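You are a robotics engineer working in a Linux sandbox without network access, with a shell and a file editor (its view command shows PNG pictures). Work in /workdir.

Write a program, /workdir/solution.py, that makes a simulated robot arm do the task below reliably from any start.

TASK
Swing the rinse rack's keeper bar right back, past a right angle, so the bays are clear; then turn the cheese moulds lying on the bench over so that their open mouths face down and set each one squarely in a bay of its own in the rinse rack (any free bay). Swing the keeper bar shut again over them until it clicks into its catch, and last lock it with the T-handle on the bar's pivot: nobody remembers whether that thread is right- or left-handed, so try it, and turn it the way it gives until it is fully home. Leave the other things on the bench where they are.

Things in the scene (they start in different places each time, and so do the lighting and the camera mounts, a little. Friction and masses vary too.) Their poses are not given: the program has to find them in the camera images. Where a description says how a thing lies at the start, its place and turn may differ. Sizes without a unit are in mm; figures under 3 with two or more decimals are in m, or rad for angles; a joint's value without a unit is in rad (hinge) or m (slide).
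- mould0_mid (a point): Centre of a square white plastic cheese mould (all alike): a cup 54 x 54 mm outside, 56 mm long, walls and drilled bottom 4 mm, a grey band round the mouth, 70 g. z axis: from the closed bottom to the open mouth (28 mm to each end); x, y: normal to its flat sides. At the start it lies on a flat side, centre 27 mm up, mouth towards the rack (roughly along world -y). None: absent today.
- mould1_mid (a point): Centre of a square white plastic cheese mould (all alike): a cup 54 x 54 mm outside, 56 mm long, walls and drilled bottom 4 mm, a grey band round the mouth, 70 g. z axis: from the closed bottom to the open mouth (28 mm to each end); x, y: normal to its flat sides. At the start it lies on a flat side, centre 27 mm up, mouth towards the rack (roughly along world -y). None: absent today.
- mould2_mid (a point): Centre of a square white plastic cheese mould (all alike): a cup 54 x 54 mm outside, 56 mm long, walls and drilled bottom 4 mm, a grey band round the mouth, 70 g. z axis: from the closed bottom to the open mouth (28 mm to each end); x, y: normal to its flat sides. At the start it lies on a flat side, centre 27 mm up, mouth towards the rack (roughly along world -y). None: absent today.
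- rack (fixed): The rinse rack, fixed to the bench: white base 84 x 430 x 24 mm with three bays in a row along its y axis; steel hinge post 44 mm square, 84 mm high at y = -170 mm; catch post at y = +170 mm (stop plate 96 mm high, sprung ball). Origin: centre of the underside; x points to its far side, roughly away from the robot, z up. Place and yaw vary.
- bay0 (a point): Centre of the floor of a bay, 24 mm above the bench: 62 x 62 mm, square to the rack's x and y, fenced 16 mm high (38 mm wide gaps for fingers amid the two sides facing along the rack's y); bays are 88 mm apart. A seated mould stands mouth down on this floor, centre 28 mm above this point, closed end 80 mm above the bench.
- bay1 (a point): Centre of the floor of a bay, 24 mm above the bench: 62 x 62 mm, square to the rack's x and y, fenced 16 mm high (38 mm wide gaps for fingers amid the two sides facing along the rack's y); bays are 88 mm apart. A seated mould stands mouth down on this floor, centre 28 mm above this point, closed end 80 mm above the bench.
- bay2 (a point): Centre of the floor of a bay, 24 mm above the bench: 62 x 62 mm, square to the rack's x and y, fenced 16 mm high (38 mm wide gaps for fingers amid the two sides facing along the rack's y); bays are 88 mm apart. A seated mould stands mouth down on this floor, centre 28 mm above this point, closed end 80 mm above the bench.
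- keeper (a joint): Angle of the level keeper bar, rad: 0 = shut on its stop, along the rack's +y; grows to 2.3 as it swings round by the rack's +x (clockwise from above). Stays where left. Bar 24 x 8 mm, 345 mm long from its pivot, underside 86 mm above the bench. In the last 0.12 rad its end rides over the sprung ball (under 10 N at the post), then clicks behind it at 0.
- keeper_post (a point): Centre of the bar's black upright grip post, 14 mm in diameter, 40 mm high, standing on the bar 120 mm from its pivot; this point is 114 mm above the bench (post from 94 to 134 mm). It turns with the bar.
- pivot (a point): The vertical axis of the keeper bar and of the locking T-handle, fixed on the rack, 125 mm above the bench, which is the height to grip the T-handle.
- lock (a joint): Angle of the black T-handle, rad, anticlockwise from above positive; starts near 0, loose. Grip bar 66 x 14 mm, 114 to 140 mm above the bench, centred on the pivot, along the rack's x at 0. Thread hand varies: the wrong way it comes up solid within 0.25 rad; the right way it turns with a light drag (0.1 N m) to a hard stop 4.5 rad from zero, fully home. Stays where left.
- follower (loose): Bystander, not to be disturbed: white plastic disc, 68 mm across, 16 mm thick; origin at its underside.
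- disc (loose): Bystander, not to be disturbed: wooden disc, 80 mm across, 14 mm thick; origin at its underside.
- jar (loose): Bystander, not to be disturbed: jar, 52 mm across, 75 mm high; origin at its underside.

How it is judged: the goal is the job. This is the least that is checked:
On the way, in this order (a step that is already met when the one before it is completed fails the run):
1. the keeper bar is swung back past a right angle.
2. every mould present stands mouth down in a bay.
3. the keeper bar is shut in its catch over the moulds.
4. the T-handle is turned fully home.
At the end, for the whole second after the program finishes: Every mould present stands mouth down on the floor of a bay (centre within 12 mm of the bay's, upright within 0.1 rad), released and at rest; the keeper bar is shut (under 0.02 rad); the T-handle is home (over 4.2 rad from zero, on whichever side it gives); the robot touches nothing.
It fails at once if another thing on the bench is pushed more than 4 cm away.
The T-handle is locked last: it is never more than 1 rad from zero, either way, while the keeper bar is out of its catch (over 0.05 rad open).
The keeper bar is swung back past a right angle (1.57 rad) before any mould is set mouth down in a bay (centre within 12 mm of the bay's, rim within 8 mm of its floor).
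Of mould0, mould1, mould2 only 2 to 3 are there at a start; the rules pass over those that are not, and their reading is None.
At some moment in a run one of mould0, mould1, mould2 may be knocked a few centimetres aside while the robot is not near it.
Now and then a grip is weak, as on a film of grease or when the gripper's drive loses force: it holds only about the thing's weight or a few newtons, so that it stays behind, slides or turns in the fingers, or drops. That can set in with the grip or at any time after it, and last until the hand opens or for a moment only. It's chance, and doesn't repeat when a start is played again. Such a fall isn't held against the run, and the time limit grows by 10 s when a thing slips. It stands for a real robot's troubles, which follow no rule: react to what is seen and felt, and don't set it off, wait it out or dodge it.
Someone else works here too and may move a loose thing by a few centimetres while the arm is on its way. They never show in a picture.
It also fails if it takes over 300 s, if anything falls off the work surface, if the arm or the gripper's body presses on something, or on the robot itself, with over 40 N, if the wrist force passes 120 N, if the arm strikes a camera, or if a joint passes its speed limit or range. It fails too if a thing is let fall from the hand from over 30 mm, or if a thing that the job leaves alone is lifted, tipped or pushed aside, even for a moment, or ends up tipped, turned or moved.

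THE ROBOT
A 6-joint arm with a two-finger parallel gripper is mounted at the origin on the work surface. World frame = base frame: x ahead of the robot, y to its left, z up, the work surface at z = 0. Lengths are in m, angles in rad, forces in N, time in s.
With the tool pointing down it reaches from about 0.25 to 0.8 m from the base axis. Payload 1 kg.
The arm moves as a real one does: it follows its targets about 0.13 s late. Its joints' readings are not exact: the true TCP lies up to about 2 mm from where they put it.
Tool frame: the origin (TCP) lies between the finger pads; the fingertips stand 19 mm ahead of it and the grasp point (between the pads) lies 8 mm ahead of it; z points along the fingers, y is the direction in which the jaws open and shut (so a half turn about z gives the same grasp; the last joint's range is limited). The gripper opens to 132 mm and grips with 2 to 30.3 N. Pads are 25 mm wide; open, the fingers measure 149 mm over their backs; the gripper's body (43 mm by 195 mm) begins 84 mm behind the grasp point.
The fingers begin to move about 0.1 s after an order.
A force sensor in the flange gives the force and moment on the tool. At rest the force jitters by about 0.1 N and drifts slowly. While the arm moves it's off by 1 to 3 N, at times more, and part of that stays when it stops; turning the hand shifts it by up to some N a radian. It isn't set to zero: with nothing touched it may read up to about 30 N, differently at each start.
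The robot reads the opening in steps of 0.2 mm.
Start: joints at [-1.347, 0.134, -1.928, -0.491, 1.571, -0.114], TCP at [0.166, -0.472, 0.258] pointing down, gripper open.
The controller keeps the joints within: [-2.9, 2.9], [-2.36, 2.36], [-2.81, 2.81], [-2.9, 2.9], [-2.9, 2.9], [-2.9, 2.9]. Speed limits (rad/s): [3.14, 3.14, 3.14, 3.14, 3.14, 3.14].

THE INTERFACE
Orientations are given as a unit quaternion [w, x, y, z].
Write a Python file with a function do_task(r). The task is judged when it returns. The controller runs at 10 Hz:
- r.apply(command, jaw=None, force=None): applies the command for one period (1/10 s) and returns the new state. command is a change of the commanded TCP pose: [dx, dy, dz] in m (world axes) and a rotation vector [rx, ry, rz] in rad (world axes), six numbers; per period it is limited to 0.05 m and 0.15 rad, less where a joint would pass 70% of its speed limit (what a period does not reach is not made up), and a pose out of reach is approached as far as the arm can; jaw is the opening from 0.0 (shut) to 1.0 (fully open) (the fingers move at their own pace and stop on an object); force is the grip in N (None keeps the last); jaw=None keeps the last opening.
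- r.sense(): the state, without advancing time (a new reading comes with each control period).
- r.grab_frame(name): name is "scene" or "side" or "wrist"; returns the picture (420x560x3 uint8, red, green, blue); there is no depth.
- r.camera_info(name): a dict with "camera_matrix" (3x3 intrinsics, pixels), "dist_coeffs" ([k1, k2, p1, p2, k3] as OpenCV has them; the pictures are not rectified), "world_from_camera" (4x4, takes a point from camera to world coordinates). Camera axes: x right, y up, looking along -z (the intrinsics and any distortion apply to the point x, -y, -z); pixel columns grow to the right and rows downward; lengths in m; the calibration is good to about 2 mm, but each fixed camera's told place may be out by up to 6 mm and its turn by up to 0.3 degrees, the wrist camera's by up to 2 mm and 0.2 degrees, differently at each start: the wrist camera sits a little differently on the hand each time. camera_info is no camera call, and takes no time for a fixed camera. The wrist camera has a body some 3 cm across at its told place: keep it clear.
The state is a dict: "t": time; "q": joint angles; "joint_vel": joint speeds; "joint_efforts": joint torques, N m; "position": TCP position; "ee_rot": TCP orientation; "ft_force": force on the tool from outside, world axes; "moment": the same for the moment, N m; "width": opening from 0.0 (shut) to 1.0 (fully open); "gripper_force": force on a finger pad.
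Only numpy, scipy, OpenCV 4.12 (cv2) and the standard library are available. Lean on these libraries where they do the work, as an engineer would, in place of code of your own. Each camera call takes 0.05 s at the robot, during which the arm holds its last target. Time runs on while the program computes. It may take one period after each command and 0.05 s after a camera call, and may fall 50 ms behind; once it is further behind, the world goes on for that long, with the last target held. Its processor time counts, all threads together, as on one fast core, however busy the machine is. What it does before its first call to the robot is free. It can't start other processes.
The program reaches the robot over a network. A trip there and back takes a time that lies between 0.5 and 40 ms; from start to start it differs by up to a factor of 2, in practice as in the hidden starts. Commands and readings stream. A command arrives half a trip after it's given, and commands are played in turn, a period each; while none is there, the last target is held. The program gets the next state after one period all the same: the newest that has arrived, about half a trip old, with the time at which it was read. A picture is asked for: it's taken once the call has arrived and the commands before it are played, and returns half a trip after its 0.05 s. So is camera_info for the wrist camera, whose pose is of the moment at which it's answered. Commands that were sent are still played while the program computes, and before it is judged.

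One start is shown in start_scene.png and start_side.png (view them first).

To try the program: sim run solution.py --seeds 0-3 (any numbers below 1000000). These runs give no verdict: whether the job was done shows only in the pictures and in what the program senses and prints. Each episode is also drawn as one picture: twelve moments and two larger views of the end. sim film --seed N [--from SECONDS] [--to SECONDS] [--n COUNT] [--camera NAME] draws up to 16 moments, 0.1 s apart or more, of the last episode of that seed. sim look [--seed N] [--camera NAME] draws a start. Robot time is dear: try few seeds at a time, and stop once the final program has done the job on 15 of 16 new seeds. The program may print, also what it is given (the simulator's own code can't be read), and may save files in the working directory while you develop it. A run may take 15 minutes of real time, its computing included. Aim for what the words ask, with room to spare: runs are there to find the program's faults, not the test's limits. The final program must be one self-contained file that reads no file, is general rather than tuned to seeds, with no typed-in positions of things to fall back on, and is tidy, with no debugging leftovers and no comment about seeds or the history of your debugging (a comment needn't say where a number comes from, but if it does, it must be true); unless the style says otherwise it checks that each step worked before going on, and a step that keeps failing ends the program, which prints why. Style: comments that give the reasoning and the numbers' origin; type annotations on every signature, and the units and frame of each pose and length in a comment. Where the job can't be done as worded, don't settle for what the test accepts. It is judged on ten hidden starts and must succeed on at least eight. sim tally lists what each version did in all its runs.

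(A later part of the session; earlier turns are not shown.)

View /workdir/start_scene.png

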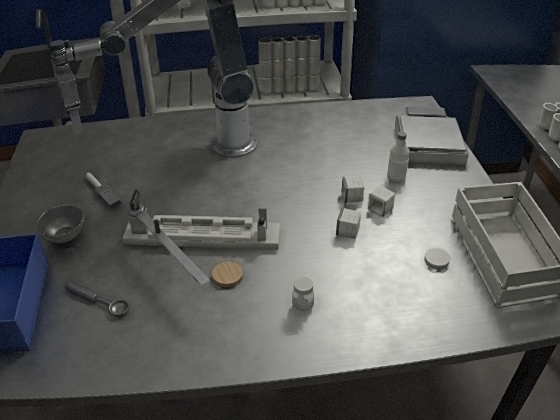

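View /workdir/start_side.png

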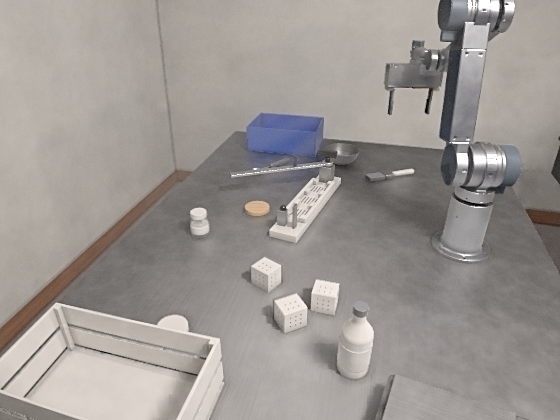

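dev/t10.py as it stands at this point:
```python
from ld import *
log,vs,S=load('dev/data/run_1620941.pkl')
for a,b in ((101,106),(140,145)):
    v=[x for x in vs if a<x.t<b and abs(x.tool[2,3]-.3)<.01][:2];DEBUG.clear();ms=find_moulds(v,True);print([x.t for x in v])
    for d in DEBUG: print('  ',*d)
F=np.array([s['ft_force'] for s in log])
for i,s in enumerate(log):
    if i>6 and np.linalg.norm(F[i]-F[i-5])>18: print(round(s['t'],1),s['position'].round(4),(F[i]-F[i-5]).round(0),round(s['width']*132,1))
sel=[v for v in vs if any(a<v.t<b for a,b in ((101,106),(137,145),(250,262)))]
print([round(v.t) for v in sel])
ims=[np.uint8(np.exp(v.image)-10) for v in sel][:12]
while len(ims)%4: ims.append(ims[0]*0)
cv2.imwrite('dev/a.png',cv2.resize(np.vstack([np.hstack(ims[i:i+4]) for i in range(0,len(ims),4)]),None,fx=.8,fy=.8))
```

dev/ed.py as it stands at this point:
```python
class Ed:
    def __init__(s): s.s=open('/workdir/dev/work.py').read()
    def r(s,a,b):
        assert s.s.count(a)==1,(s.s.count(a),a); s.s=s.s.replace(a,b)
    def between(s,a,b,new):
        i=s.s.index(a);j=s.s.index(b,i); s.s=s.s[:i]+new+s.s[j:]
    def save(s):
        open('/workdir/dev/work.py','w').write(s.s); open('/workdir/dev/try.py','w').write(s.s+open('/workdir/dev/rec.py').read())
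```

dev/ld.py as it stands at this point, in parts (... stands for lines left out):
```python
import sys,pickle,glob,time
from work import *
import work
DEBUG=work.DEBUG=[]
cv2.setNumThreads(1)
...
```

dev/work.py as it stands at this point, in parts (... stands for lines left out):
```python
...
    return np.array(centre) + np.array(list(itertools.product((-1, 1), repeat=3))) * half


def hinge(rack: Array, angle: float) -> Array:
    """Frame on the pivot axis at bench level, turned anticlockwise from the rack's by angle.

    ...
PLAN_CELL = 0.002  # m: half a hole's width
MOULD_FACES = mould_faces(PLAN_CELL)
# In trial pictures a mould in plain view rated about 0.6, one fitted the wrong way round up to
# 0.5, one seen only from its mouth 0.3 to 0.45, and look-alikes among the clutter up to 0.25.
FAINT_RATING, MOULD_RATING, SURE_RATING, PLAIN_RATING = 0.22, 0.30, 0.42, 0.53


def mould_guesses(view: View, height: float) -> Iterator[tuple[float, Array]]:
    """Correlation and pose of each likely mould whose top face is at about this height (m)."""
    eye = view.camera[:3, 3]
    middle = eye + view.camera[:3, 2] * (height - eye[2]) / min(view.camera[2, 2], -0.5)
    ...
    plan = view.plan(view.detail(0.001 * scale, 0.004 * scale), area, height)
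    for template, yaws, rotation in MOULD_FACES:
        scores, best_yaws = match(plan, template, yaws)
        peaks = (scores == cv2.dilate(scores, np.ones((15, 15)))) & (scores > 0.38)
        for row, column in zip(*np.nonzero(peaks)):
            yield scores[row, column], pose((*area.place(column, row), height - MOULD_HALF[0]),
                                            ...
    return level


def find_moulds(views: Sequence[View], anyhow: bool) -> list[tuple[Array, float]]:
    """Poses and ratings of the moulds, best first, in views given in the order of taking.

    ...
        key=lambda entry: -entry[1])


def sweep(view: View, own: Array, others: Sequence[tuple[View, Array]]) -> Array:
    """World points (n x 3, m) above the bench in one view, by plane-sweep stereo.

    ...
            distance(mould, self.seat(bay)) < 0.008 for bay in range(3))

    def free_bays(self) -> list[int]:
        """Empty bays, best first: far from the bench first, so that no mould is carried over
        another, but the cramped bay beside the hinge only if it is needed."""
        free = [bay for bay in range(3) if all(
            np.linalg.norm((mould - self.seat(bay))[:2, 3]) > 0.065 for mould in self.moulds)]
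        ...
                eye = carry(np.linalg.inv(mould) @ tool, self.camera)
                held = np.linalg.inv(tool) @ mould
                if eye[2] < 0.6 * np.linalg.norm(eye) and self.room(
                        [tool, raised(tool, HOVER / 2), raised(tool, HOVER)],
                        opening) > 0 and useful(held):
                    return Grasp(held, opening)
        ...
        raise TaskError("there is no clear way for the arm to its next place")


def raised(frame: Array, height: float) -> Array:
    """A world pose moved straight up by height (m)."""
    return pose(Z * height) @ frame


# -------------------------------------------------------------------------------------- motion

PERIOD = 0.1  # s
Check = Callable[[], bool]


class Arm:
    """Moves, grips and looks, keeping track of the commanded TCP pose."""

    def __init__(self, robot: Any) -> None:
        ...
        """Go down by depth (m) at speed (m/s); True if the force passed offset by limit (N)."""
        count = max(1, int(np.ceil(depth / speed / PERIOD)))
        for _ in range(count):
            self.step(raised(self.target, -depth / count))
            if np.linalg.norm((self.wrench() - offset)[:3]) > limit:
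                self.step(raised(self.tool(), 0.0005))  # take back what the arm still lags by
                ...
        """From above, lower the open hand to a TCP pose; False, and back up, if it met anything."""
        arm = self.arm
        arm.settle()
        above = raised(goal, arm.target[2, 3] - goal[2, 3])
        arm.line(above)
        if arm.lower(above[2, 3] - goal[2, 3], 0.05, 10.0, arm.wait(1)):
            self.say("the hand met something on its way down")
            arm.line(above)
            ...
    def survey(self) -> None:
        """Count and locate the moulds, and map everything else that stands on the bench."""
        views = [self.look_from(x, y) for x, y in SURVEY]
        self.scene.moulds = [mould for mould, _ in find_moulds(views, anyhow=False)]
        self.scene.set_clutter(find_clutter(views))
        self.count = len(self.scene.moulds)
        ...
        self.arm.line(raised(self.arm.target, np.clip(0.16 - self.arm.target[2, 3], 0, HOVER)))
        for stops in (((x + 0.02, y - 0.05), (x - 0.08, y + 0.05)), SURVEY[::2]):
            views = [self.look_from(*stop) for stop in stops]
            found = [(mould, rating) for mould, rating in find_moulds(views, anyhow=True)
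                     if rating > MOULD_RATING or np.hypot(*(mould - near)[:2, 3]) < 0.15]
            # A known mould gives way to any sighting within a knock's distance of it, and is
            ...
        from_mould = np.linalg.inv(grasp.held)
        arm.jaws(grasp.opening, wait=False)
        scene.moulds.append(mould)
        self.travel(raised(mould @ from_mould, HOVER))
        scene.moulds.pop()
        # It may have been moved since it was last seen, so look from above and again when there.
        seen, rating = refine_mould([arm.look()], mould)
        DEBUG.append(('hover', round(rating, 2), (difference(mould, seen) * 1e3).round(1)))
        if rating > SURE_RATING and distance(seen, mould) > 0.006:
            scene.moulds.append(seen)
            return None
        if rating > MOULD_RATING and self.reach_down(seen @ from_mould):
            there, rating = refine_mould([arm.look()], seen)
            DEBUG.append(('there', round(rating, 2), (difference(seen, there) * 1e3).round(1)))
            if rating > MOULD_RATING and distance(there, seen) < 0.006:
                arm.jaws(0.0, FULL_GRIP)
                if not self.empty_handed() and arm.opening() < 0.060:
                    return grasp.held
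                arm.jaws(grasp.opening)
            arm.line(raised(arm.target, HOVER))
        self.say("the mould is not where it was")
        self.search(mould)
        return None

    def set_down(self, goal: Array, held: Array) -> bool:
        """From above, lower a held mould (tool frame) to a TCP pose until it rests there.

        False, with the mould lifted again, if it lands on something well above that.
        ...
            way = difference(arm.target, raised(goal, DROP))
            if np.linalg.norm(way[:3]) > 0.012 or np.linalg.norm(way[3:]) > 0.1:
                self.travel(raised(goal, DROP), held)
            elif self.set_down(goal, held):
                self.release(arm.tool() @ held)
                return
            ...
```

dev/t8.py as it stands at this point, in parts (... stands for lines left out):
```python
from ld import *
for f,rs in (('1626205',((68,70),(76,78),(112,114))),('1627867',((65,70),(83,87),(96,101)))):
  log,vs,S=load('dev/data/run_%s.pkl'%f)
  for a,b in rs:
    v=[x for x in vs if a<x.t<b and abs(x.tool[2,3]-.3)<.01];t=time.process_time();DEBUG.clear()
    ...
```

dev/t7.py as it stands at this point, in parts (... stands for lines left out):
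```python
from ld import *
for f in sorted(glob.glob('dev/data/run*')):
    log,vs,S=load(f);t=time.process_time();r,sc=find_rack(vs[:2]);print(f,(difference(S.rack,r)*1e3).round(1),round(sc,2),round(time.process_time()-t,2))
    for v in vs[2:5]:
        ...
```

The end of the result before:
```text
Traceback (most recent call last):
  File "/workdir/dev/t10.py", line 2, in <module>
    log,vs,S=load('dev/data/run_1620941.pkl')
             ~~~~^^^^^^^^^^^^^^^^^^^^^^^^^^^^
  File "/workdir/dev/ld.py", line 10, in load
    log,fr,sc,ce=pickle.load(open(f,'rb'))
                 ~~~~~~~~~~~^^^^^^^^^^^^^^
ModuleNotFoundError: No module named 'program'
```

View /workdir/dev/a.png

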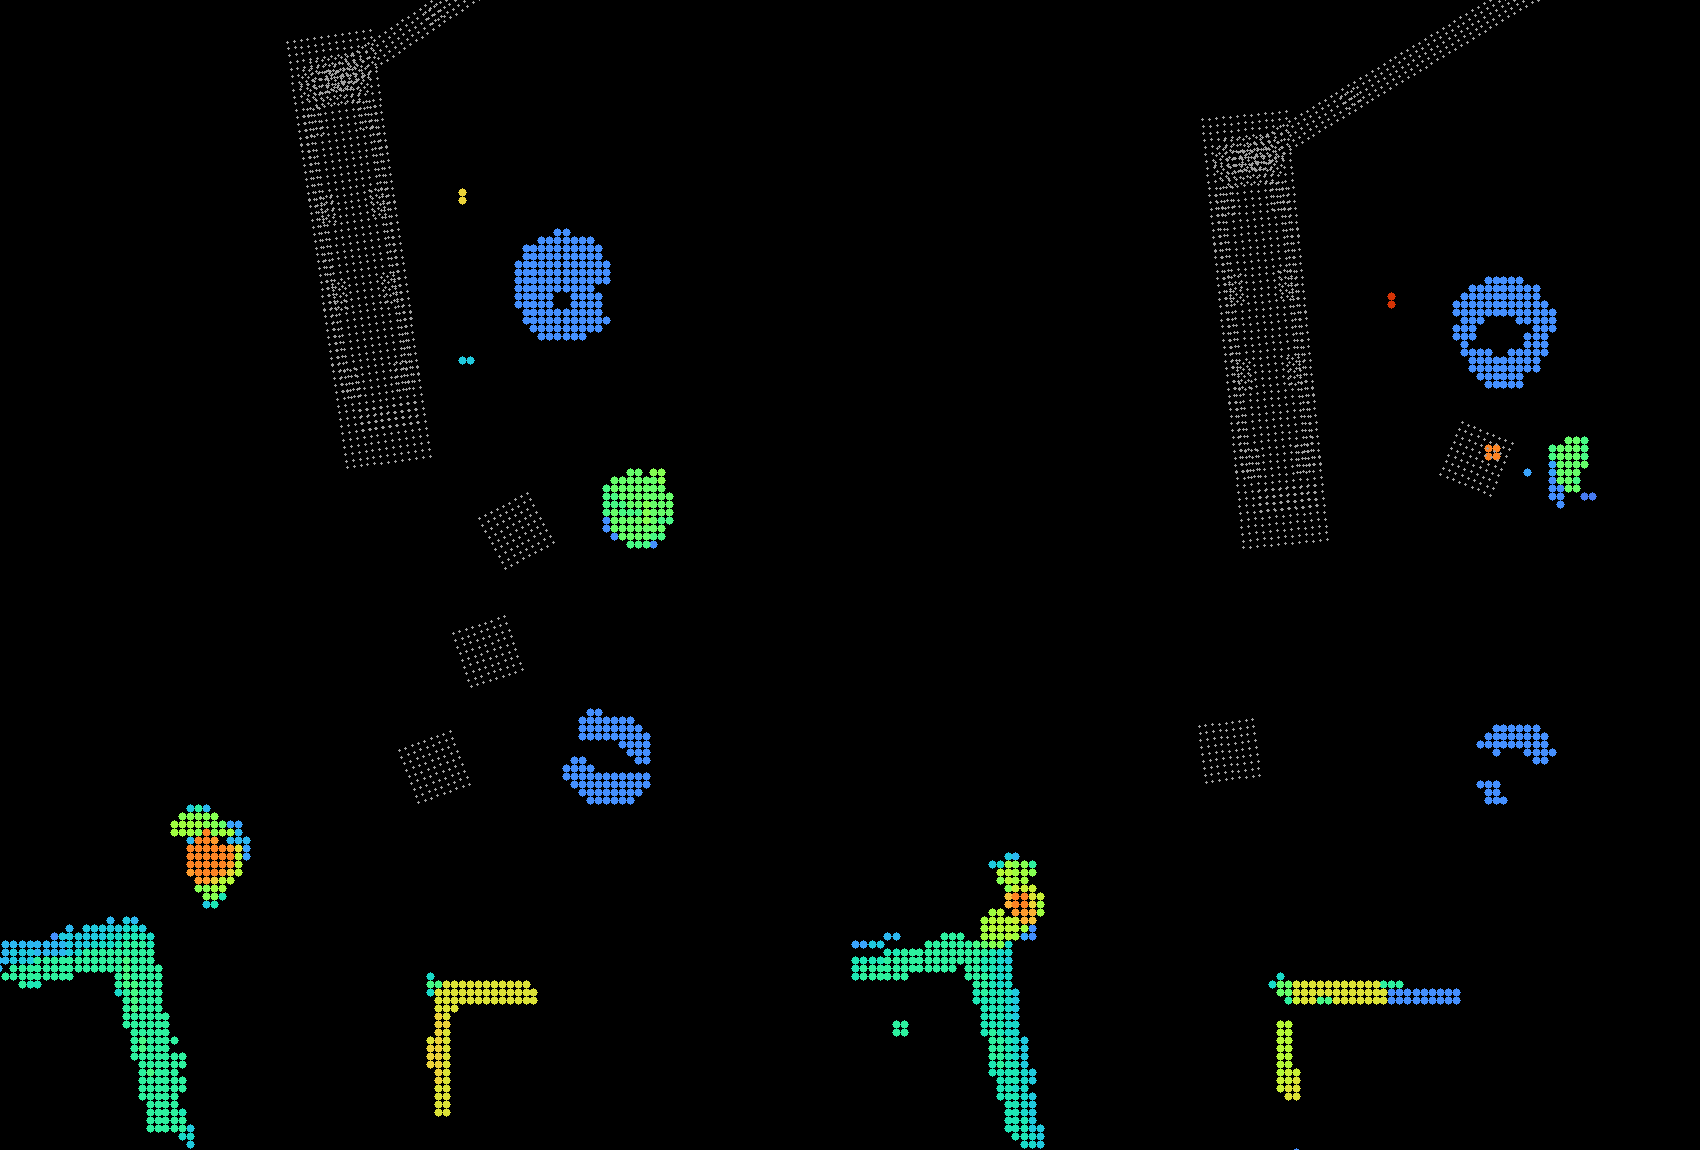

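```bash
cd /workdir; sed -i "s/^import work$/import work; sys.modules['program']=work/" dev/ld.py; OMP_NUM_THREADS=1 python3 dev/t10.py
```

View /workdir/dev/a.png

```text
[103.45, 104.7083]
   0.59 0.61 False [ 0.4187 -0.1684  0.052 ] [ 0.  0. -1.]
   0.38 0.42 False [0.4489 0.0053 0.051 ] [-0.13 -0.99  0.  ]
   0.38 0.62 True [0.4596 0.0035 0.0611] [-0.11 -0.99  0.06]
[141.8583, 143.1167]
   0.56 0.62 False [ 0.4187 -0.1685  0.052 ] [ 0. -0. -1.]
   0.46 0.64 False [ 0.4358 -0.0814  0.052 ] [ 0.  0. -1.]
23.0 [ 0.4987 -0.3174  0.1266] [ 15. -11. -17.] 28.7
23.1 [ 0.4988 -0.3175  0.1267] [ 15. -12. -16.] 38.6
23.2 [ 0.4988 -0.3174  0.1267] [ 15. -12. -17.] 39.8
23.3 [ 0.4988 -0.3174  0.1267] [ 15. -12. -17.] 40.0
23.4 [ 0.4988 -0.3174  0.1267] [ 15. -12. -17.] 40.0
255.7 [0.4541 0.0145 0.083 ] [-38.  20.  38.] 64.1
255.8 [0.4542 0.0145 0.0822] [-50.  23.  49.] 64.3
255.9 [0.454  0.0147 0.0828] [-13.   6.  12.] 64.3
256.2 [0.457  0.0149 0.1133] [ 40. -20. -41.] 64.3
256.3 [0.4577 0.0152 0.127 ] [ 50. -22. -51.] 64.3
256.4 [0.4575 0.0153 0.1342] [ 15.  -6. -13.] 64.3
276.7 [0.3262 0.0623 0.0342] [-3. -3. 19.] 53.9
276.8 [0.3263 0.0624 0.0341] [-6. -7. 30.] 53.9
277.2 [0.3248 0.063  0.0345] [  3.   3. -19.] 73.8
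277.3 [0.3249 0.0629 0.0349] [  6.   7. -30.] 74.0
[103, 105, 137, 139, 142, 143, 254, 260, 261]
```

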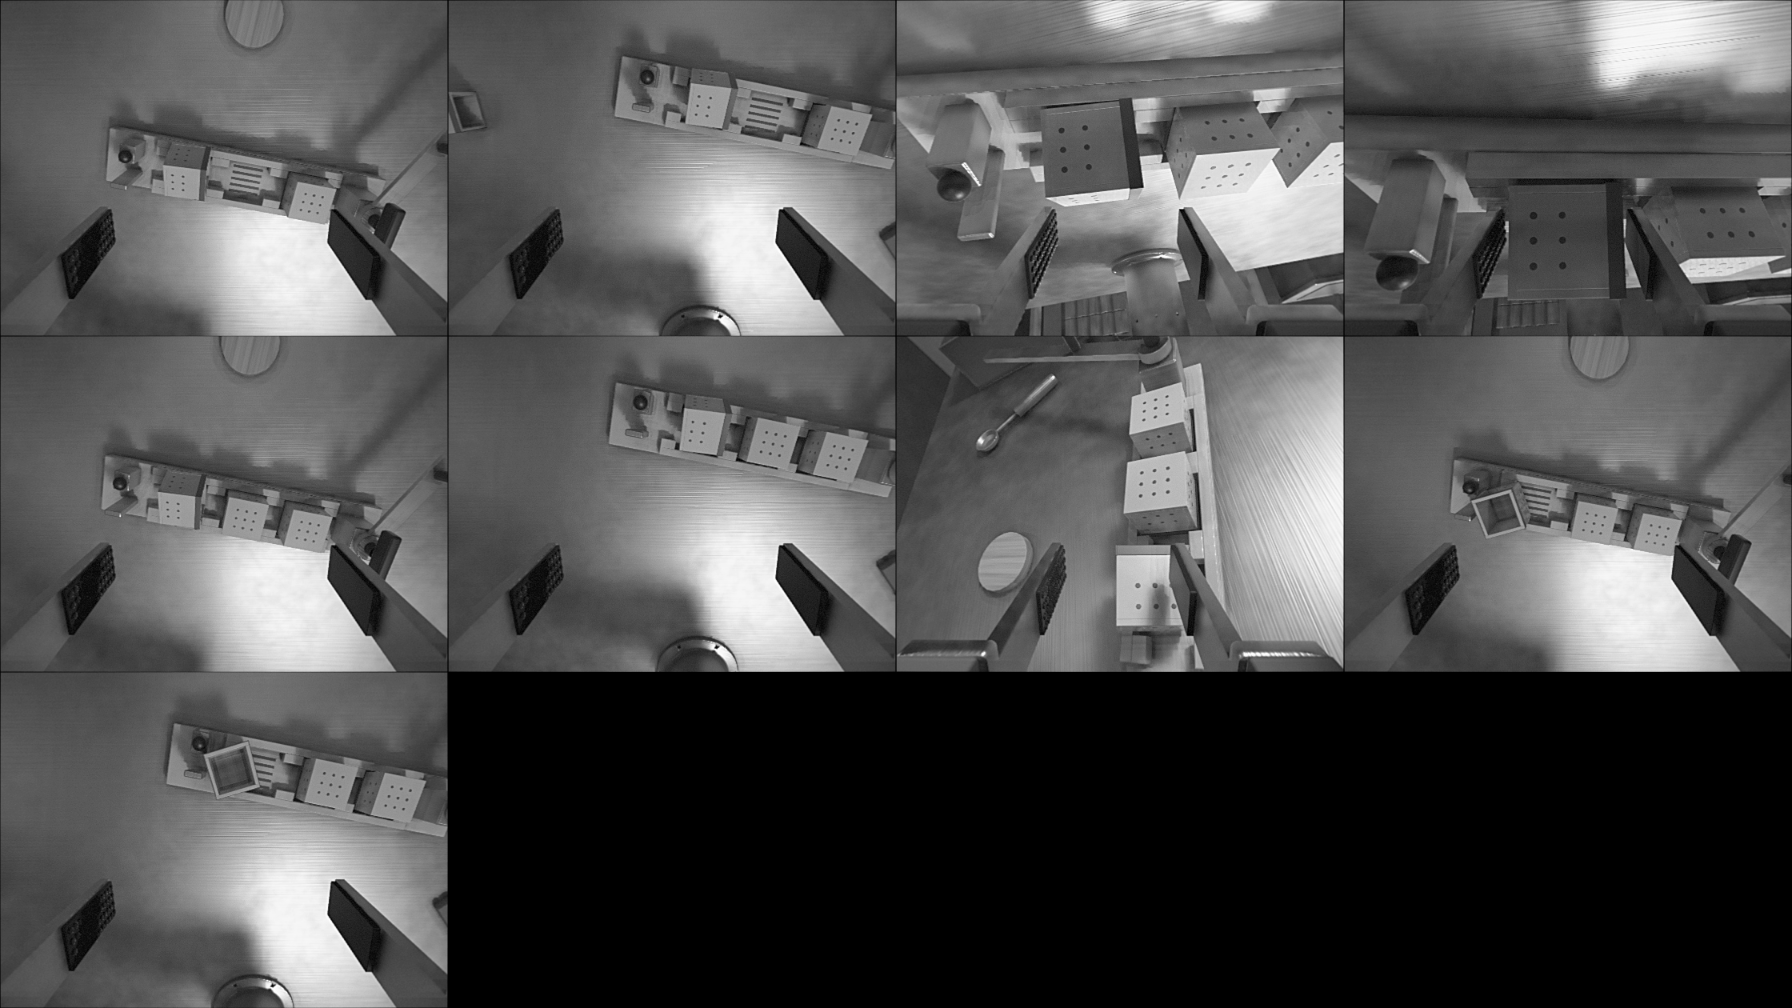

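```bash
cd /workdir; cat > dev/e14.py <<'E'
from ed import Ed
e=Ed()
e.r("def mould_guesses(view: View, height: float) ->","def mould_guesses(view: View, height: float, least: float) ->")
e.r('"""Correlation and pose of each likely mould whose top face is at about this height (m)."""','"""Correlation (above least) and pose of each likely mould with its top near a height (m)."""')
e.r("(scores > 0.38)","(scores > least)")
e.between("def find_moulds(","def sweep(",'''def refit_mould(views: Sequence[View], mould: Array) -> tuple[Array, float]:
    """Fit a doubtful pose anew with the mouth to each of the six sides in turn: a mould is nearly
    a cube, so its outline may have been matched with the faces mixed up."""
    turns = [np.eye(4), spin(X, np.pi)] + [spin(axis, np.pi / 2) for axis in (X, Y, -X, -Y)]
    return max((refine_mould(views, mould @ turn, wide=True) for turn in turns),
               key=lambda entry: entry[1])


def supported(mould: Array, rack: Array) -> bool:
    """Whether a mould could rest at this pose: on the rack, or on the bench or a disc, and away
    from the robot's foot, whose bolts look like a mould's holes."""
    x, y, _ = np.abs(carry(np.linalg.inv(rack), mould[:3, 3]))
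    lowest = carry(mould, MOULD_CORNERS)[:, 2].min()
    return (x < 0.06 and y < 0.23) or (lowest < 0.02 and np.hypot(*mould[:2, 3]) > 0.17)


def find_moulds(views: Sequence[View], rack: Array, anyhow: bool) -> list[tuple[Array, float]]:
    """Poses and ratings of the moulds, best first, in views given in the order of taking.

    They are taken to lie flat on the bench unless anyhow is set. Then they may also lean, stand
    mouth up, or be on the rack, and as they then match less well, weaker signs are followed up.
    """
    # Heights (m) of the top face on the bench, on a bay's floor and on the fence.
    heights = (0.055, 0.080, 0.095) if anyhow else (0.055,)
    correlation, least = (0.28, FAINT_RATING) if anyhow else (0.38, SURE_RATING)
    pairs = [[views[abs(index - 1)], view] for index, view in enumerate(views)]  # these fix heights
    guesses = sorted(((score, index, guess) for index, view in enumerate(views) for height in heights
                      for score, guess in mould_guesses(view, height, correlation)),
                     key=lambda entry: -entry[0])
    found: list[tuple[float, int, Array]] = []
    # The number of fits is capped to keep the computing to a few seconds.
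    for wide, most in ((False, 12 * len(views)), (True, 14 if anyhow else 0)):
        tried: list[tuple[int, Array]] = []
        for _, index, guess in guesses:
            repeat = any(k == index and distance(guess, other) < 0.012
                         and guess[:3, 2] @ other[:3, 2] > 0.9 for k, other in tried)
            settled = anyhow and any(rating > PLAIN_RATING and distance(guess, other) < 0.045
                                     for rating, _, other in found)
            if len(tried) < most and not repeat and not settled and supported(guess, rack):
                tried.append((index, guess))
                mould, rating = refine_mould(pairs[index], guess, wide)
                if rating > least and supported(mould, rack):
                    found.append((rating, index, mould))
    moulds: list[tuple[Array, float, list[int]]] = []  # the best pose at each place, and its views
    for rating, index, mould in sorted(found, key=lambda entry: -entry[0]):
        if all(distance(mould, other) > 0.045 for other, _, _ in moulds):
            seen = [k for _, k, other in found if distance(mould, other) < 0.02]
            if anyhow and rating < PLAIN_RATING and len(moulds) < 3:
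                mould, rating = refit_mould(pairs[index], mould)
            moulds.append((mould, rating, seen))
    # One that was seen only before a near neighbour appeared is that neighbour, since moved.
    return sorted(((mould, rating) for mould, rating, seen in moulds if anyhow or not any(
        distance(mould, other) < 0.09 and max(seen) < min(later) for other, _, later in moulds)),
        key=lambda entry: -entry[1])


''')
e.r("self.scene.moulds = [mould for mould, _ in find_moulds(views, anyhow=False)]","self.scene.moulds = [mould for mould, _ in find_moulds(views, self.scene.rack, False)]")
e.r("find_moulds(views, anyhow=True)","find_moulds(views, self.scene.rack, True)")
e.r("and look-alikes among the clutter up to 0.25.","and most look-alikes in the clutter below 0.25.")
e.between("def raised(frame","# -------------------------------------------------------------------------------------- motion","")
e.r("def hinge(rack",'''def raised(frame: Array, height: float) -> Array:
    """A world pose moved straight up by height (m)."""
    return pose(Z * height) @ frame


def withdrawn(tool: Array, height: float) -> Array:
    """A TCP pose moved up by height (m) in the plane of its pads, so that open jaws pass along
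    what is between them. With the jaws level that is straight up."""
    jaw = tool[:3, 1]
    return pose(height * (Z - jaw * jaw[2]) / (1 - jaw[2]**2)) @ tool


def hinge(rack''')
e.r("[tool, raised(tool, HOVER / 2), raised(tool, HOVER)]","[tool, withdrawn(tool, HOVER / 2), withdrawn(tool, HOVER)]")
e.r("self.step(raised(self.target, -depth / count))","self.step(withdrawn(self.target, -depth / count))")
e.r("above = raised(goal, arm.target[2, 3] - goal[2, 3])","above = withdrawn(goal, arm.target[2, 3] - goal[2, 3])")
e.r("0.05, 10.0, arm.wait(1))","0.035, 8.0, arm.wait(1))")
e.r("self.travel(raised(mould @ from_mould, HOVER))","self.travel(withdrawn(mould @ from_mould, HOVER))")
e.between("        seen, rating = refine_mould([arm.look()], mould)","            there, rating =",'''        views = [arm.look()]
        seen, rating = refine_mould(views, mould)
        DEBUG.append(('hover', round(rating, 2), (difference(mould, seen) * 1e3).round(1)))
        if MOULD_RATING < rating < PLAIN_RATING:
            seen, rating = max((seen, rating), refine_mould(views, seen, wide=True),
                               key=lambda entry: entry[1])
        change = difference(mould, seen)
        if rating > SURE_RATING and (np.linalg.norm(change[:3]) > 0.006
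                                     or np.linalg.norm(change[3:]) > 0.2):
            scene.moulds.append(seen)  # the grasp has to be planned anew
            return None
        if rating > SURE_RATING and self.reach_down(seen @ from_mould):
''')
e.r("if rating > MOULD_RATING and distance(there, seen) < 0.006:","if rating > MOULD_RATING and distance(there, seen) < 0.008:")
e.r('''                arm.jaws(grasp.opening)
            arm.line(raised(arm.target, HOVER))''','''                arm.jaws(grasp.opening)
            arm.line(withdrawn(arm.target, HOVER))''')
e.r("def set_down(self, goal: Array, held: Array)","def set_down(self, goal: Array)")
e.r("lower a held mould (tool frame) to a TCP pose until it rests there","lower the hand to a TCP pose until the mould in it rests there")
e.r("self.set_down(goal, held)","self.set_down(goal)")
e.r('''        """Empty bays, best first: far from the bench first, so that no mould is carried over
        another, but the cramped bay beside the hinge only if it is needed."""''','''        """Empty bays, best first: from the hinge end on, so that no mould is carried over
        another, but the cramped bay beside the hinge last if there are only two moulds."""''')
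e.save()
E
python3 dev/e14.py; cat > dev/t8.py <<'E'
from ld import *
for f,rs in (('1626205',((68,70),(76,78),(112,114))),('1620941',((65,70),(101,106),(140,144),(105,124),(259,262)))):
  log,vs,S=load('dev/data/run_%s.pkl'%f)
  for a,b in rs:
    v=[x for x in vs if a<x.t<b and abs(x.tool[2,3]-.3)<.01];t=time.process_time();DEBUG.clear()
    if len(v)<2: print([round(x.t) for x in vs]);continue
    ms=find_moulds(v,S.rack,True);print(len(v),round(time.process_time()-t,1),[((np.linalg.inv(S.rack)@m)[:3,2:].T.round(3).tolist(),round(r,2)) for m,r in ms])
for f in sorted(glob.glob('dev/data/run*'),key=__import__('os').path.getmtime)[-11:]:
    log,vs,S=load(f);sv=[v for v in vs if 24<v.t<47 and abs(v.tool[2,3]-.3)<.01]
    t=time.process_time();print(len(sv),[round(r,2) for m,r in find_moulds(sv,S.rack,False)],round(time.process_time()-t,1))
E
OMP_NUM_THREADS=1 python3 dev/t8.py; sed -n '/^# ---.* motion/,$p' dev/work.py
```

```text
2 2.6 [([[0.408, -0.022, -0.913], [0.008, 0.087, 0.063]], 0.6), ([[0.029, 0.829, -0.559], [-0.012, -0.144, 0.078]], 0.29), ([[-0.991, 0.04, 0.125], [0.027, 0.127, 0.064]], 0.23)]
2 1.5 [([[0.623, -0.782, 0.0], [-0.384, 0.314, 0.027]], 0.6), ([[0.774, -0.634, 0.0], [-0.207, 0.56, 0.027]], 0.55), ([[0.869, 0.494, 0.045], [-0.539, 0.582, 0.042]], 0.3), ([[0.699, -0.328, 0.635], [-0.502, 0.654, 0.045]], 0.24)]
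2 2.0 [([[0.0, 0.0, -1.0], [0.002, -0.092, 0.052]], 0.62), ([[0.407, -0.029, -0.913], [0.007, 0.086, 0.062]], 0.59), ([[-0.325, -0.009, 0.946], [0.001, -0.006, 0.06]], 0.43)]
2 1.8 [([[0.047, -0.999, -0.0], [0.129, 0.314, 0.027]], 0.61), ([[0.293, -0.956, 0.0], [-0.081, 0.449, 0.027]], 0.56), ([[0.0, 0.0, 1.0], [0.005, 0.346, 0.028]], 0.33), ([[-0.008, -0.325, 0.946], [-0.03, 0.065, 0.082]], 0.27)]
2 2.0 [([[0.0, 0.0, -1.0], [0.001, -0.09, 0.052]], 0.61), ([[0.081, -0.996, 0.025], [0.004, 0.087, 0.059]], 0.53), ([[-0.172, -0.565, -0.807], [-0.003, -0.117, 0.062]], 0.46), ([[-0.093, -0.856, -0.508], [-0.014, -0.23, 0.047]], 0.25), ([[-0.577, 0.066, 0.814], [-0.031, 0.01, 0.05]], 0.24), ([[0.588, -0.808, -0.042], [0.003, -0.023, 0.069]], 0.24)]
2 1.5 [([[-0.0, 0.0, -1.0], [0.002, -0.001, 0.052]], 0.64), ([[0.0, -0.0, -1.0], [0.001, -0.09, 0.052]], 0.62), ([[0.081, -0.996, 0.033], [0.006, 0.087, 0.058]], 0.58), ([[0.283, -0.46, 0.842], [-0.015, -0.134, 0.051]], 0.27), ([[-0.025, -0.841, -0.541], [-0.002, -0.2, 0.084]], 0.27)]
9 4.5 [([[0.299, -0.954, -0.0], [-0.08, 0.449, 0.027]], 0.64), ([[-0.0, -0.0, -1.0], [0.002, -0.091, 0.052]], 0.59), ([[0.052, -0.998, 0.045], [0.01, 0.087, 0.062]], 0.59), ([[0.362, -0.929, -0.078], [0.01, -0.138, 0.035]], 0.23), ([[-0.017, 0.094, 0.995], [0.017, 0.0, 0.047]], 0.23)]
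2 1.8 [([[-0.0, -0.0, -1.0], [0.002, -0.001, 0.052]], 0.63), ([[0.0, -0.0, -1.0], [0.002, -0.091, 0.052]], 0.62), ([[-0.068, -0.072, 0.995], [-0.003, 0.127, 0.065]], 0.35), ([[0.058, 0.998, -0.0], [-0.01, -0.206, 0.051]], 0.27), ([[0.288, -0.425, 0.858], [-0.013, -0.134, 0.055]], 0.26)]
18 [0.63, 0.62, 0.62] 2.7
17 [0.66, 0.65, 0.65] 2.7
18 [0.62, 0.58] 2.8
18 [0.63, 0.63, 0.62] 2.9
18 [0.63, 0.61] 2.2
18 [0.6, 0.56] 2.0
18 [0.62, 0.61] 3.0
18 [0.64, 0.62, 0.59] 2.5
18 [0.65, 0.65] 2.3
18 [0.62, 0.62, 0.61] 2.8
18 [0.68, 0.66, 0.65] 2.9
# -------------------------------------------------------------------------------------- motion

PERIOD = 0.1  # s
Check = Callable[[], bool]


class Arm:
    """Moves, grips and looks, keeping track of the commanded TCP pose."""

    def __init__(self, robot: Any) -> None:
        """Waits for the arm to come to rest at its start."""
        self.robot = robot
        self.state = robot.sense()
        self.target = self.tool()
        self.camera_error = np.zeros(3)  # m, tool frame: the camera's true place less its told one
        self.wait(6)
        self.target = self.tool()

    def tool(self) -> Array:
        """The measured TCP pose."""
        return pose(self.state["position"],
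                    Rotation.from_quat(np.roll(self.state["ee_rot"], -1)).as_rotvec())

    def opening(self) -> float:
        """The measured gap between the jaws (m)."""
        return self.state["width"] * FULL_OPENING

    def wrench(self) -> Array:
        """Force (N) and moment (N m) on the tool, world axes, including the sensor's offset."""
        return np.r_[self.state["ft_force"], self.state["moment"]]

    def step(self, goal: Array) -> None:
        """Command a nearby TCP pose for one period."""
        self.state = self.robot.apply(difference(self.target, goal))
        self.target = goal

    def wait(self, periods: int) -> Array:
        """Hold still for some periods; returns the mean wrench (N, N m) over them."""
        wrenches = []
        for _ in range(periods):
            self.step(self.target)
            wrenches.append(self.wrench())
        return np.mean(wrenches, 0)

    def settle(self) -> None:
        """Wait for rest, and correct the record of the target if the arm is not there."""
        self.wait(2)
        for _ in range(10):
            if np.abs(self.state["joint_vel"]).max() < 0.012:
                break
            self.wait(1)
        # Friction in the joints leaves up to 2 mm; more means that a command was cut short.
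        error = difference(self.target, self.tool())
        if np.linalg.norm(error[:3]) > 0.003 or np.linalg.norm(error[3:]) > 0.015:
            DEBUG.append(('resync', (error * 1e3).round(1)))
            self.target = self.tool()

    def follow(self, path: Callable[[float], Array], speed: float, stop: Optional[Check]) -> bool:
        """Ease along path(0..1) of TCP poses at up to speed (m/s); False if stop() ended it."""
        poses = [path(share) for share in np.linspace(0, 1, 9)]
        steps = np.array([difference(a, b) for a, b in zip(poses, poses[1:])]) * 8
        length, turn = (np.linalg.norm(part, axis=1).max() for part in np.hsplit(steps, 2))
        # The cosine's peak rate is pi/2 times its mean; 1.2 rad/s is inside the limit of 1.5 on
        # the commands. The square root holds the acceleration of short moves to 1.2 m/s^2.
        duration = max(np.pi / 2 * max(length / speed, turn / 1.2), 2 * np.sqrt(length), PERIOD)
        count = int(np.ceil(duration / PERIOD))
        for index in range(1, count + 1):
            self.step(path((1 - np.cos(np.pi * index / count)) / 2))
            if stop is not None and stop():
                return False
        return True

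    def line(self, goal: Array, speed: float = 0.25, stop: Optional[Check] = None) -> bool:
        """Move the TCP straight to a pose at up to speed (m/s); False if stop() ended it."""
        start, change = self.target, difference(self.target, goal)
        return np.abs(change).max() < 1e-5 or self.follow(
            lambda share: displaced(start, change[None] * share, np.eye(3))[0], speed, stop)

    def swing(self, goal: Array, speed: float = 0.4, stop: Optional[Check] = None) -> bool:
        """Like line, but straight in joint space, so that no joint can leave its range."""
        first, last = inverse(self.target, 0.05), inverse(goal, 0.05)
        if first is None or last is None:
            raise TaskError(f"the pose at {goal[:3, 3].round(3)} is out of the arm's reach")
        return self.follow(lambda share: forward(first + (last - first) * share)[2], speed, stop)

    def lower(self, depth: float, speed: float, limit: float, offset: Array) -> bool:
        """Go down by depth (m) at speed (m/s); True if the force passed offset by limit (N)."""
        count = max(1, int(np.ceil(depth / speed / PERIOD)))
        for _ in range(count):
            self.step(withdrawn(self.target, -depth / count))
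            if np.linalg.norm((self.wrench() - offset)[:3]) > limit:
                self.step(raised(self.tool(), 0.0005))  # take back what the arm still lags by
                return True
        return False

    def jaws(self, opening: float, force: Optional[float] = None, wait: bool = True) -> None:
        """Order an opening (m) and a grip (N); unless told not to, wait until the jaws stop."""
        self.state = self.robot.apply(np.zeros(6), jaw=opening / FULL_OPENING, force=force)
        if wait:
            self.wait(2)
            for _ in range(25):
                before = self.opening()
                self.wait(1)
                if abs(self.opening() - before) < 0.0003:
                    break

    def look(self) -> View:
        """Come to rest and take a wrist picture."""
        self.settle()
        view = View(self.robot.grab_frame("wrist"), self.robot.camera_info("wrist"),
                    self.tool(), self.opening())
        view.camera[:3, 3] += view.tool[:3, :3] @ self.camera_error
        return view


# ---------------------------------------------------------------------------------------- task

LOOK_HEIGHT = 0.30  # m, TCP: over everything on the bench, with a hole still 3 pixels across
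# TCP x, y (m) of the stops from which the bench is searched: the arm's reach ahead and to its
# left, where the moulds' mouths point from. The zigzag gives stereo baselines in both axes.
SURVEY = ((0.60, -0.12), (0.67, -0.05), (0.61, 0.03), (0.67, 0.11), (0.60, 0.19), (0.63, 0.28),
          (0.55, 0.34), (0.55, 0.44), (0.46, 0.47), (0.42, 0.56), (0.34, 0.52), (0.26, 0.56),
          (0.27, 0.46), (0.36, 0.41), (0.36, 0.30), (0.45, 0.25), (0.42, 0.12), (0.45, -0.05))
RACK_RATING = 0.33  # the rack rated about 0.5 in trial pictures
KEEPER_OPEN = 2.05  # rad: well past a right angle, to leave the hand room at the first bay
KEEPER_SHUT = 0.015  # rad: what the camera's error may make of a bar on its stop
LOCK_HOME = 4.5  # rad


class Job:
    """The steps of the task, each with its check."""

    def __init__(self, robot: Any) -> None:
        """Finds the rack, on which every step depends."""
        self.arm = Arm(robot)
        self.scene = self.locate_rack()
        self.count = 0  # moulds on the bench today

    def say(self, message: str) -> None:
        """Print a message with the time."""
        print(f"{self.arm.state['t']:6.1f} s  {message}")

    def travel(self, goal: Array, held: Optional[Array] = None) -> bool:
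        """Go to a TCP pose by a clear way; False if a held mould (tool frame) was lost."""
        arm = self.arm
        stop = None if held is None else self.empty_handed
        up, over = self.scene.route(arm.target, goal, arm.opening(), held)
        return (arm.line(up, stop=stop) and arm.swing(over, 0.4 if held is None else 0.3, stop)
                and arm.line(goal, stop=stop))

    def look_from(self, x: float, y: float) -> View:
        """A picture with the hand open and pointing down over world x, y (m), or as near as it gets."""
        reach = np.clip(np.hypot(x, y), 0.33, 0.72) / np.hypot(x, y)
        self.arm.jaws(FULL_OPENING, wait=False)
        # Far out the hand is tipped outwards, to see the bench beyond the arm's reach.
        tip = spin(Y, np.clip(1.2 * (x - 0.5), 0, 0.2))
        self.travel(pointing_down((x * reach, y * reach, LOOK_HEIGHT)) @ tip)
        return self.arm.look()

    # The rack

    def locate_rack(self) -> Scene:
        """Find the rack, and from it the error in the wrist camera's told place.

        That error turns with the hand and the rack does not, so views with the hand turned
        three ways tell the two apart.
        """
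        arm, views = self.arm, []
        for x, y in ((0.50, -0.14), (0.58, 0.02)):
            arm.swing(pointing_down((x, y, LOOK_HEIGHT)))
            views.append(arm.look())
        rack, rating = find_rack(views)
        if rating < RACK_RATING:
            raise TaskError("the rack was not found")
        rows, seen, yaws = [], [], []
        for yaw in (1.4, 0.0, -1.4):
            arm.swing(pointing_down((rack[0, 3], rack[1, 3], 0.24), yaw))
            view = arm.look()
            found, rating = fit([view], FLOOR_MODEL, rack, (0.002, 0.002, 0.002, 0, 0, 0.005))
            if rating < RACK_RATING:
                raise TaskError("the rack was not where it was first seen")
            # As seen = true x, y (its z is 0) less the camera's error.
            rows.append(np.c_[np.eye(3)[:, :2], -view.tool[:3, :3]])
            seen.append(found[:3, 3])
            yaws.append(np.arctan2(found[1, 0], found[0, 0]))
        solution = np.linalg.lstsq(np.vstack(rows), np.concatenate(seen), rcond=None)[0]
        arm.camera_error = solution[2:]
        DEBUG.append(('cal', (solution * 1e3).round(1), ((np.vstack(rows) @ solution - np.concatenate(seen)) * 1e3).round(1), np.round(yaws, 4)))
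        return Scene(pose((*solution[:2], 0), Z * np.mean(yaws)),
                     (np.linalg.inv(view.tool) @ view.camera)[:3, 3])

    # The keeper

    def on_post(self, angle: float) -> Array:
        """TCP pose on the grip post at a keeper angle (rad), the pads square to its travel."""
        # At this height the fingertips are 13 mm above the bar.
        return hinge(self.scene.rack, -angle) @ pointing_down((0, POST_RADIUS, 0.126), np.pi / 2)

    def read_keeper(self, expected: float) -> float:
        """Measure the keeper's angle (rad) in two views from above where it is expected."""
        self.arm.jaws(FULL_OPENING, wait=False)
        views = []
        for angle in (expected - 0.3, expected + 0.1):
            self.travel(raised(self.on_post(np.clip(angle, -0.3, KEEPER_OPEN)), 0.14))
            views.append(self.arm.look())
        angle, rating = find_angle(views, KEEPER_MODEL, self.scene.rack,
                                   -np.arange(-0.05, 2.36, 0.003))
        DEBUG.append(('keeper', angle, rating))
        if rating < 0.15:  # half the least that it rated in trial pictures
            raise TaskError("the keeper bar cannot be made out")
        self.scene.keeper = -angle
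        return -angle

    def reach_down(self, goal: Array) -> bool:
        """From above, lower the open hand to a TCP pose; False, and back up, if it met anything."""
        arm = self.arm
        arm.settle()
        above = withdrawn(goal, arm.target[2, 3] - goal[2, 3])
        arm.line(above)
        if arm.lower(above[2, 3] - goal[2, 3], 0.035, 8.0, arm.wait(1)):
            self.say("the hand met something on its way down")
            arm.line(above)
            return False
        return True

    def move_keeper(self, goal: float) -> None:
        """Take the grip post, swing the keeper to an angle (rad; 0 presses it home), let go."""
        arm, angle = self.arm, self.scene.keeper
        arm.jaws(0.05, wait=False)
        arm.line(raised(self.on_post(angle), 0.04))
        if not self.reach_down(self.on_post(angle)):
            return
        arm.settle()
        offset = arm.wait(2)
        # A light grip lets the post slide across the pads if the arc is a little off centre.
        arm.jaws(0.0, 12.0)

        def resistance() -> float:
            """Force (N) along the post's travel."""
            return abs((arm.wrench() - offset)[:3] @ arm.target[:3, 1])

        end = goal if goal else min(angle, 0.15)  # the ball begins at 0.12
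        gripped = arm.opening() > 0.010  # the post is 14 mm thick
        free = gripped and arm.follow(lambda share: self.on_post(angle + (end - angle) * share), 0.09,
                          lambda: resistance() > 22)
        if free and not goal:
            # Creep over the ball, which takes under 10 N, until the stop pushes back harder.
            for creep in np.arange(end, -0.04, -0.008):
                arm.step(self.on_post(creep))
                if resistance() > (12 if creep < 0.02 else 20):
                    break
        arm.wait(2)
        arm.step(arm.tool())  # stop pressing, so that the hand does not spring as it opens
        arm.jaws(0.04)
        arm.line(raised(arm.target, 0.05))

    def set_keeper(self, goal: float, tolerance: float) -> None:
        """Bring the keeper to an angle, as seen afterwards to within tolerance (both rad)."""
        self.read_keeper(self.scene.keeper)
< truncated lines 279-281 >
...     angle = self.read_keeper(goal)
            self.say(f"the keeper stands at {angle:.3f} rad")
            if abs(max(angle, 0.0) - goal) < tolerance:
                return
        raise TaskError(f"the keeper bar will not go to {goal} rad")

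    # The moulds

    def survey(self) -> None:
        """Count and locate the moulds, and map everything else that stands on the bench."""
        views = [self.look_from(x, y) for x, y in SURVEY]
        self.scene.moulds = [mould for mould, _ in find_moulds(views, self.scene.rack, False)]
        self.scene.set_clutter(find_clutter(views))
        self.count = len(self.scene.moulds)
        self.say(f"found {self.count} moulds")
        if self.count not in (2, 3):
            raise TaskError("there should be 2 or 3 moulds on the bench")

    def search(self, near: Array) -> None:
        """Find the moulds that are unaccounted for: first round a pose, then everywhere."""
        x, y = near[:2, 3]
        # Straight up first, since the mould in question may be anywhere beneath the hand.
        self.arm.line(raised(self.arm.target, np.clip(0.16 - self.arm.target[2, 3], 0, HOVER)))
        for stops in (((x + 0.02, y - 0.05), (x - 0.08, y + 0.05)), SURVEY[::2]):
            views = [self.look_from(*stop) for stop in stops]
            found = [(mould, rating) for mould, rating in find_moulds(views, self.scene.rack, True)
                     if rating > MOULD_RATING or np.hypot(*(mould - near)[:2, 3]) < 0.15]
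            # A known mould gives way to any sighting within a knock's distance of it, and is
            # struck off if it was in plain view; the wider search makes good a mistake.
            moulds = [mould for mould in self.scene.moulds
                      if all(distance(mould, other) > (0.045 if self.scene.seated(mould) else 0.09)
                             for other, _ in found)
                      and sum(view.shows(carry(mould, MOULD_CORNERS)).all() for view in views) < 2]
            for mould, rating in found:
                # Only a clear sighting may add to the count.
                if len(moulds) < (3 if rating > PLAIN_RATING else self.count):
                    moulds.append(mould)
            self.scene.moulds = moulds
            if len(moulds) >= self.count:
                self.count = len(moulds)
                return
        raise TaskError("a mould is lost")

    def choose(self) -> tuple[Array, Grasp]:
        """Take the next mould out of the scene's list; returns its pose and how to grasp it."""
        scene, moulds = self.scene, self.scene.moulds
        loose = sorted((mould for mould in moulds if not scene.seated(mould)),
                       key=lambda mould: distance(mould, scene.rack))
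        for padding, planner, mould in itertools.product(
                PADDINGS, (scene.direct_grasp, scene.regrasp), loose):
            scene.padding = padding
            scene.moulds = [other for other in moulds if other is not mould]
            grasp = planner(mould)
            if grasp is not None:
                return mould, grasp
        raise TaskError("no loose mould can be reached without touching something else")

    def empty_handed(self) -> bool:
        """Whether the shut jaws are closer than a mould is wide."""
        return self.arm.opening() < 0.048

    def pick(self, mould: Array, grasp: Grasp) -> Optional[Array]:
        """Grip a mould; returns its pose in the tool frame, or None with the scene updated."""
        arm, scene = self.arm, self.scene
        from_mould = np.linalg.inv(grasp.held)
        arm.jaws(grasp.opening, wait=False)
        scene.moulds.append(mould)
        self.travel(withdrawn(mould @ from_mould, HOVER))
        scene.moulds.pop()
        # It may have been moved since it was last seen, so look from above and again when there.
        views = [arm.look()]
        seen, rating = refine_mould(views, mould)
        DEBUG.append(('hover', round(rating, 2), (difference(mould, seen) * 1e3).round(1)))
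        if MOULD_RATING < rating < PLAIN_RATING:
            seen, rating = max((seen, rating), refine_mould(views, seen, wide=True),
                               key=lambda entry: entry[1])
        change = difference(mould, seen)
        if rating > SURE_RATING and (np.linalg.norm(change[:3]) > 0.006
                                     or np.linalg.norm(change[3:]) > 0.2):
            scene.moulds.append(seen)  # the grasp has to be planned anew
            return None
        if rating > SURE_RATING and self.reach_down(seen @ from_mould):
            there, rating = refine_mould([arm.look()], seen)
            DEBUG.append(('there', round(rating, 2), (difference(seen, there) * 1e3).round(1)))
            if rating > MOULD_RATING and distance(there, seen) < 0.008:
                arm.jaws(0.0, FULL_GRIP)
                if not self.empty_handed() and arm.opening() < 0.060:
                    return grasp.held
                arm.jaws(grasp.opening)
            arm.line(withdrawn(arm.target, HOVER))
        self.say("the mould is not where it was")
        self.search(mould)
        return None

    def set_down(self, goal: Array) -> bool:
        """From above, lower the hand to a TCP pose until the mould in it rests there.

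        False, with the mould lifted again, if it lands on something well above that.
        """
        arm = self.arm
        above = raised(goal, DROP)
        arm.line(above)
        arm.settle()
        offset = arm.wait(1)
        # Slow where the rim passes the top of the fence and where it meets the floor; it may go
        # 4 mm further than planned, twice the arm's error.
        for height, speed in ((FENCE_HEIGHT + 0.004, 0.04), (FENCE_HEIGHT - 0.004, 0.012),
                              (0.004, 0.03), (-0.004, 0.010)):
            if arm.lower(arm.target[2, 3] - goal[2, 3] - height, speed, 6.0, offset):
                break
        DEBUG.append(('set', round(arm.tool()[2, 3] - goal[2, 3], 4), (arm.wrench() - offset).round(2)))
        if arm.tool()[2, 3] - goal[2, 3] < 0.007:
            return True
        arm.line(above)
        return False

    def deliver(self, held: Array) -> None:
        """Lift the gripped mould (tool frame), carry it to a bay or a better place on the bench,
        and let go. It is looked at in the hand before and after every carry."""
        arm, scene = self.arm, self.scene
        # If the rim lands on the fence, try beside that (m, rack frame); across the rack first,
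        # as the jaws centre the mould along it.
        nudges = iter(((0.004, 0), (-0.004, 0), (0, 0.004), (0, -0.004), (0.007, 0), (-0.007, 0)))
        nudge = np.zeros(3)
        arm.line(raised(arm.target, DROP), 0.12)
        for _ in range(12):
            seen = None if self.empty_handed() else find_in_hand(arm.look(), held)
            if seen is None or self.empty_handed():
                break
            if distance(held, seen) > 0.005 or np.linalg.norm(difference(held, seen)[3:]) > 0.12:
                self.say("the mould has slipped in the fingers")
            held = seen  # even in a sound grip it creeps by a few hundredths of a radian
            goal = scene.put_in_bay(held, 0.002)
            if goal is None:
                goal = scene.put_on_bench(held, arm.target, 0.002)
            if goal is None:
                break
            goal = pose(scene.rack[:3, :3] @ nudge) @ goal
            way = difference(arm.target, raised(goal, DROP))
            if np.linalg.norm(way[:3]) > 0.012 or np.linalg.norm(way[3:]) > 0.1:
                self.travel(raised(goal, DROP), held)
            elif self.set_down(goal):
                self.release(arm.tool() @ held)
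                return
            else:
                self.say("the mould landed too high")
                nudge = np.r_[next(nudges, (0, 0)), 0]
        where = arm.tool() @ held
        if self.empty_handed():
            self.say("the mould slipped out of the hand")
        else:
            self.say("the mould is put back to be taken afresh")
            where = self.put_back(held)
        self.search(where)

    def put_back(self, held: Array) -> Array:
        """Lower whatever the hand holds onto open bench by feel; returns the TCP pose there."""
        arm = self.arm
        # Keep the hand's lean if it can be, so that a mould that has not turned lands flat.
        turns = [spin(Z, yaw) @ arm.target for yaw in (0, 0.8, -0.8, 1.6, -1.6)]
        for turn, spot in itertools.product(turns + [pointing_down((0, 0, 0))],
                                            self.scene.open_spots(arm.target)):
            goal = turn.copy()
            goal[:3, 3] = (*spot, 0.042)
            if self.scene.room([goal, raised(goal, HOVER)], PUT_OPENING) > -0.002:
                break
        else:
            raise TaskError("there is nowhere to put the mould back")
        if self.travel(raised(goal, HOVER), held):
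            arm.settle()
            arm.lower(HOVER, 0.02, 6.0, arm.wait(1))
            arm.jaws(PUT_OPENING)
            arm.line(raised(arm.target, HOVER))
        return arm.target

    def release(self, expected: Array) -> None:
        """Let go of a mould that should now rest at this world pose, and see that it does."""
        arm = self.arm
        arm.jaws(PUT_OPENING)
        arm.line(raised(arm.target, HOVER), 0.15)
        # The fence hides its lower edge, which would mislead a fit that is free to tilt.
        mould, rating = fit([arm.look()], MOULD_MODEL, expected, (0.003, 0.003, 0.001, 0, 0, 0.03))
        DEBUG.append(('released', round(rating, 2), (difference(expected, mould) * 1e3).round(1)))
        if rating > MOULD_RATING and distance(mould, expected) < 0.007:
            self.scene.moulds.append(expected)
            self.say("set a mould in a bay" if self.scene.seated(expected)
                     else "set a mould down to grasp it another way")
        else:
            self.search(expected)

    def fill_rack(self) -> None:
        """Seat the moulds, until a look from above shows all of them in their bays."""
        scene = self.scene
        for _ in range(16):
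            if all(scene.seated(mould) for mould in scene.moulds):
                self.search(scene.rack)
                if all(scene.seated(mould) for mould in scene.moulds):
                    self.say(f"all {len(scene.moulds)} moulds are seated")
                    return
            held = self.pick(*self.choose())
            if held is not None:
                self.deliver(held)
        raise TaskError("the moulds could not all be seated")

    # The lock

    def on_handle(self, angle: float) -> Array:
        """TCP pose that grips the T-handle at a lock angle (rad), or half a turn from it."""
        # At this height the fingertips reach 2 mm short of the grip bar's underside.
        return hinge(self.scene.rack, angle) @ pointing_down((0, 0, 0.135))

    def read_lock(self, expected: float) -> float:
        """From above it, measure the lock angle (rad) to within a quarter turn of expected."""
        angle, rating = find_angle([self.arm.look()], HANDLE_MODEL, self.scene.rack,
                                   expected + np.arange(-np.pi / 2, np.pi / 2, 0.01))
        DEBUG.append(('lock', expected, angle, rating))
        if rating < 0.2:
            raise TaskError("the T-handle cannot be made out")
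        return angle

    def stroke(self, angle: float, way: int) -> tuple[float, bool]:
        """Turn the T-handle from a lock angle (rad) one way (+1 or -1) as far as one grip goes.

        Returns the angle that the hand reached, and whether the handle came up solid.
        """
        arm = self.arm
        # Of the grips half a turn apart, take the one that leaves joint 6 the most travel;
        # that joint runs backwards as the hand turns anticlockwise.
        joint6 = inverse(self.on_handle(0.0))[5] - angle
        shift = min((np.pi * k for k in range(-3, 4) if abs(joint6 - np.pi * k) < 2.5),
                    key=lambda turn: way * turn)
        end = angle + way * (2.6 + way * (joint6 - shift))
        arm.swing(raised(self.on_handle(angle + shift), 0.04))
        if not self.reach_down(self.on_handle(angle + shift)):
            return angle, False
        arm.settle()
        offset = arm.wait(2)
        arm.jaws(0.0, FULL_GRIP)
        start, grip, give, moments, solid = angle, arm.opening(), np.zeros(3), [], False
        while way * (end - angle) > 0 and abs(angle) < LOCK_HOME + 0.3:
            # Slowly wherever a stop may come: within 0.25 rad of zero, and near home.
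            angle += way * PERIOD * (0.9 if 0.35 < way * angle < LOCK_HOME - 0.4 else 0.25)
            # The hand's axis is never quite on the pivot, so it yields sideways to any force
            # beyond the sensor's drift, which was some 3 N for each radian turned in trials.
            side = (arm.wrench() - offset)[:3] * (1, 1, 0)
            drift = 8.0 + 3.0 * abs(angle - start)
            give += side * 4e-5 * max(0.0, 1 - drift / (np.linalg.norm(side) + 1e-6))
            arm.step(pose(give) @ self.on_handle(angle + shift))
            # The moment drifts with the turn too, so a stop is told by a sudden rise: above the
            # drag of 0.1 N m, and below the 0.75 that the pads bear (30 N over their 25 mm).
            moments.append(-way * arm.wrench()[5])
            solid = moments[-1] - min(moments[-6:]) > 0.3
            if solid or arm.opening() > grip + 0.004:  # prised open: the grip is weak
                break
        if solid:
            arm.step(arm.tool())
        arm.wait(2)
        arm.jaws(0.06)
        arm.line(raised(arm.target, 0.05))
        return angle, solid

    def lock(self) -> None:
        """Find the way the T-handle gives and turn it to its stop, checking by eye each time."""
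        self.arm.jaws(0.06, wait=False)
        self.travel(raised(self.on_handle(0.0), 0.05))
        angle, way = self.read_lock(0.0), -1
        for _ in range(8):
            reached, solid = self.stroke(angle, way)
            angle = self.read_lock(reached)
            self.say(f"the T-handle stands at {angle:.2f} rad" + (", solid" if solid else ""))
            if solid and abs(angle) > LOCK_HOME - 0.15:
                return
            if solid and abs(angle) < 0.35:  # the wrong way's stop
                way = -way
        raise TaskError("the T-handle will not go home")

    def run(self) -> None:
        """Do the steps in order, and end with the hand clear of everything."""
        self.scene.keeper = 1.0  # only to aim the first look: the middle of its range
        self.set_keeper(KEEPER_OPEN, 0.08)
        self.survey()
        self.fill_rack()
        self.set_keeper(0.0, KEEPER_SHUT)
        self.lock()
        self.say("done")


def do_task(r: Any) -> None:
    """Entry point: does the job, or prints why it stopped."""
    try:
        Job(r).run()
    except TaskError as error:
        print(f"stopped: {error}")
```

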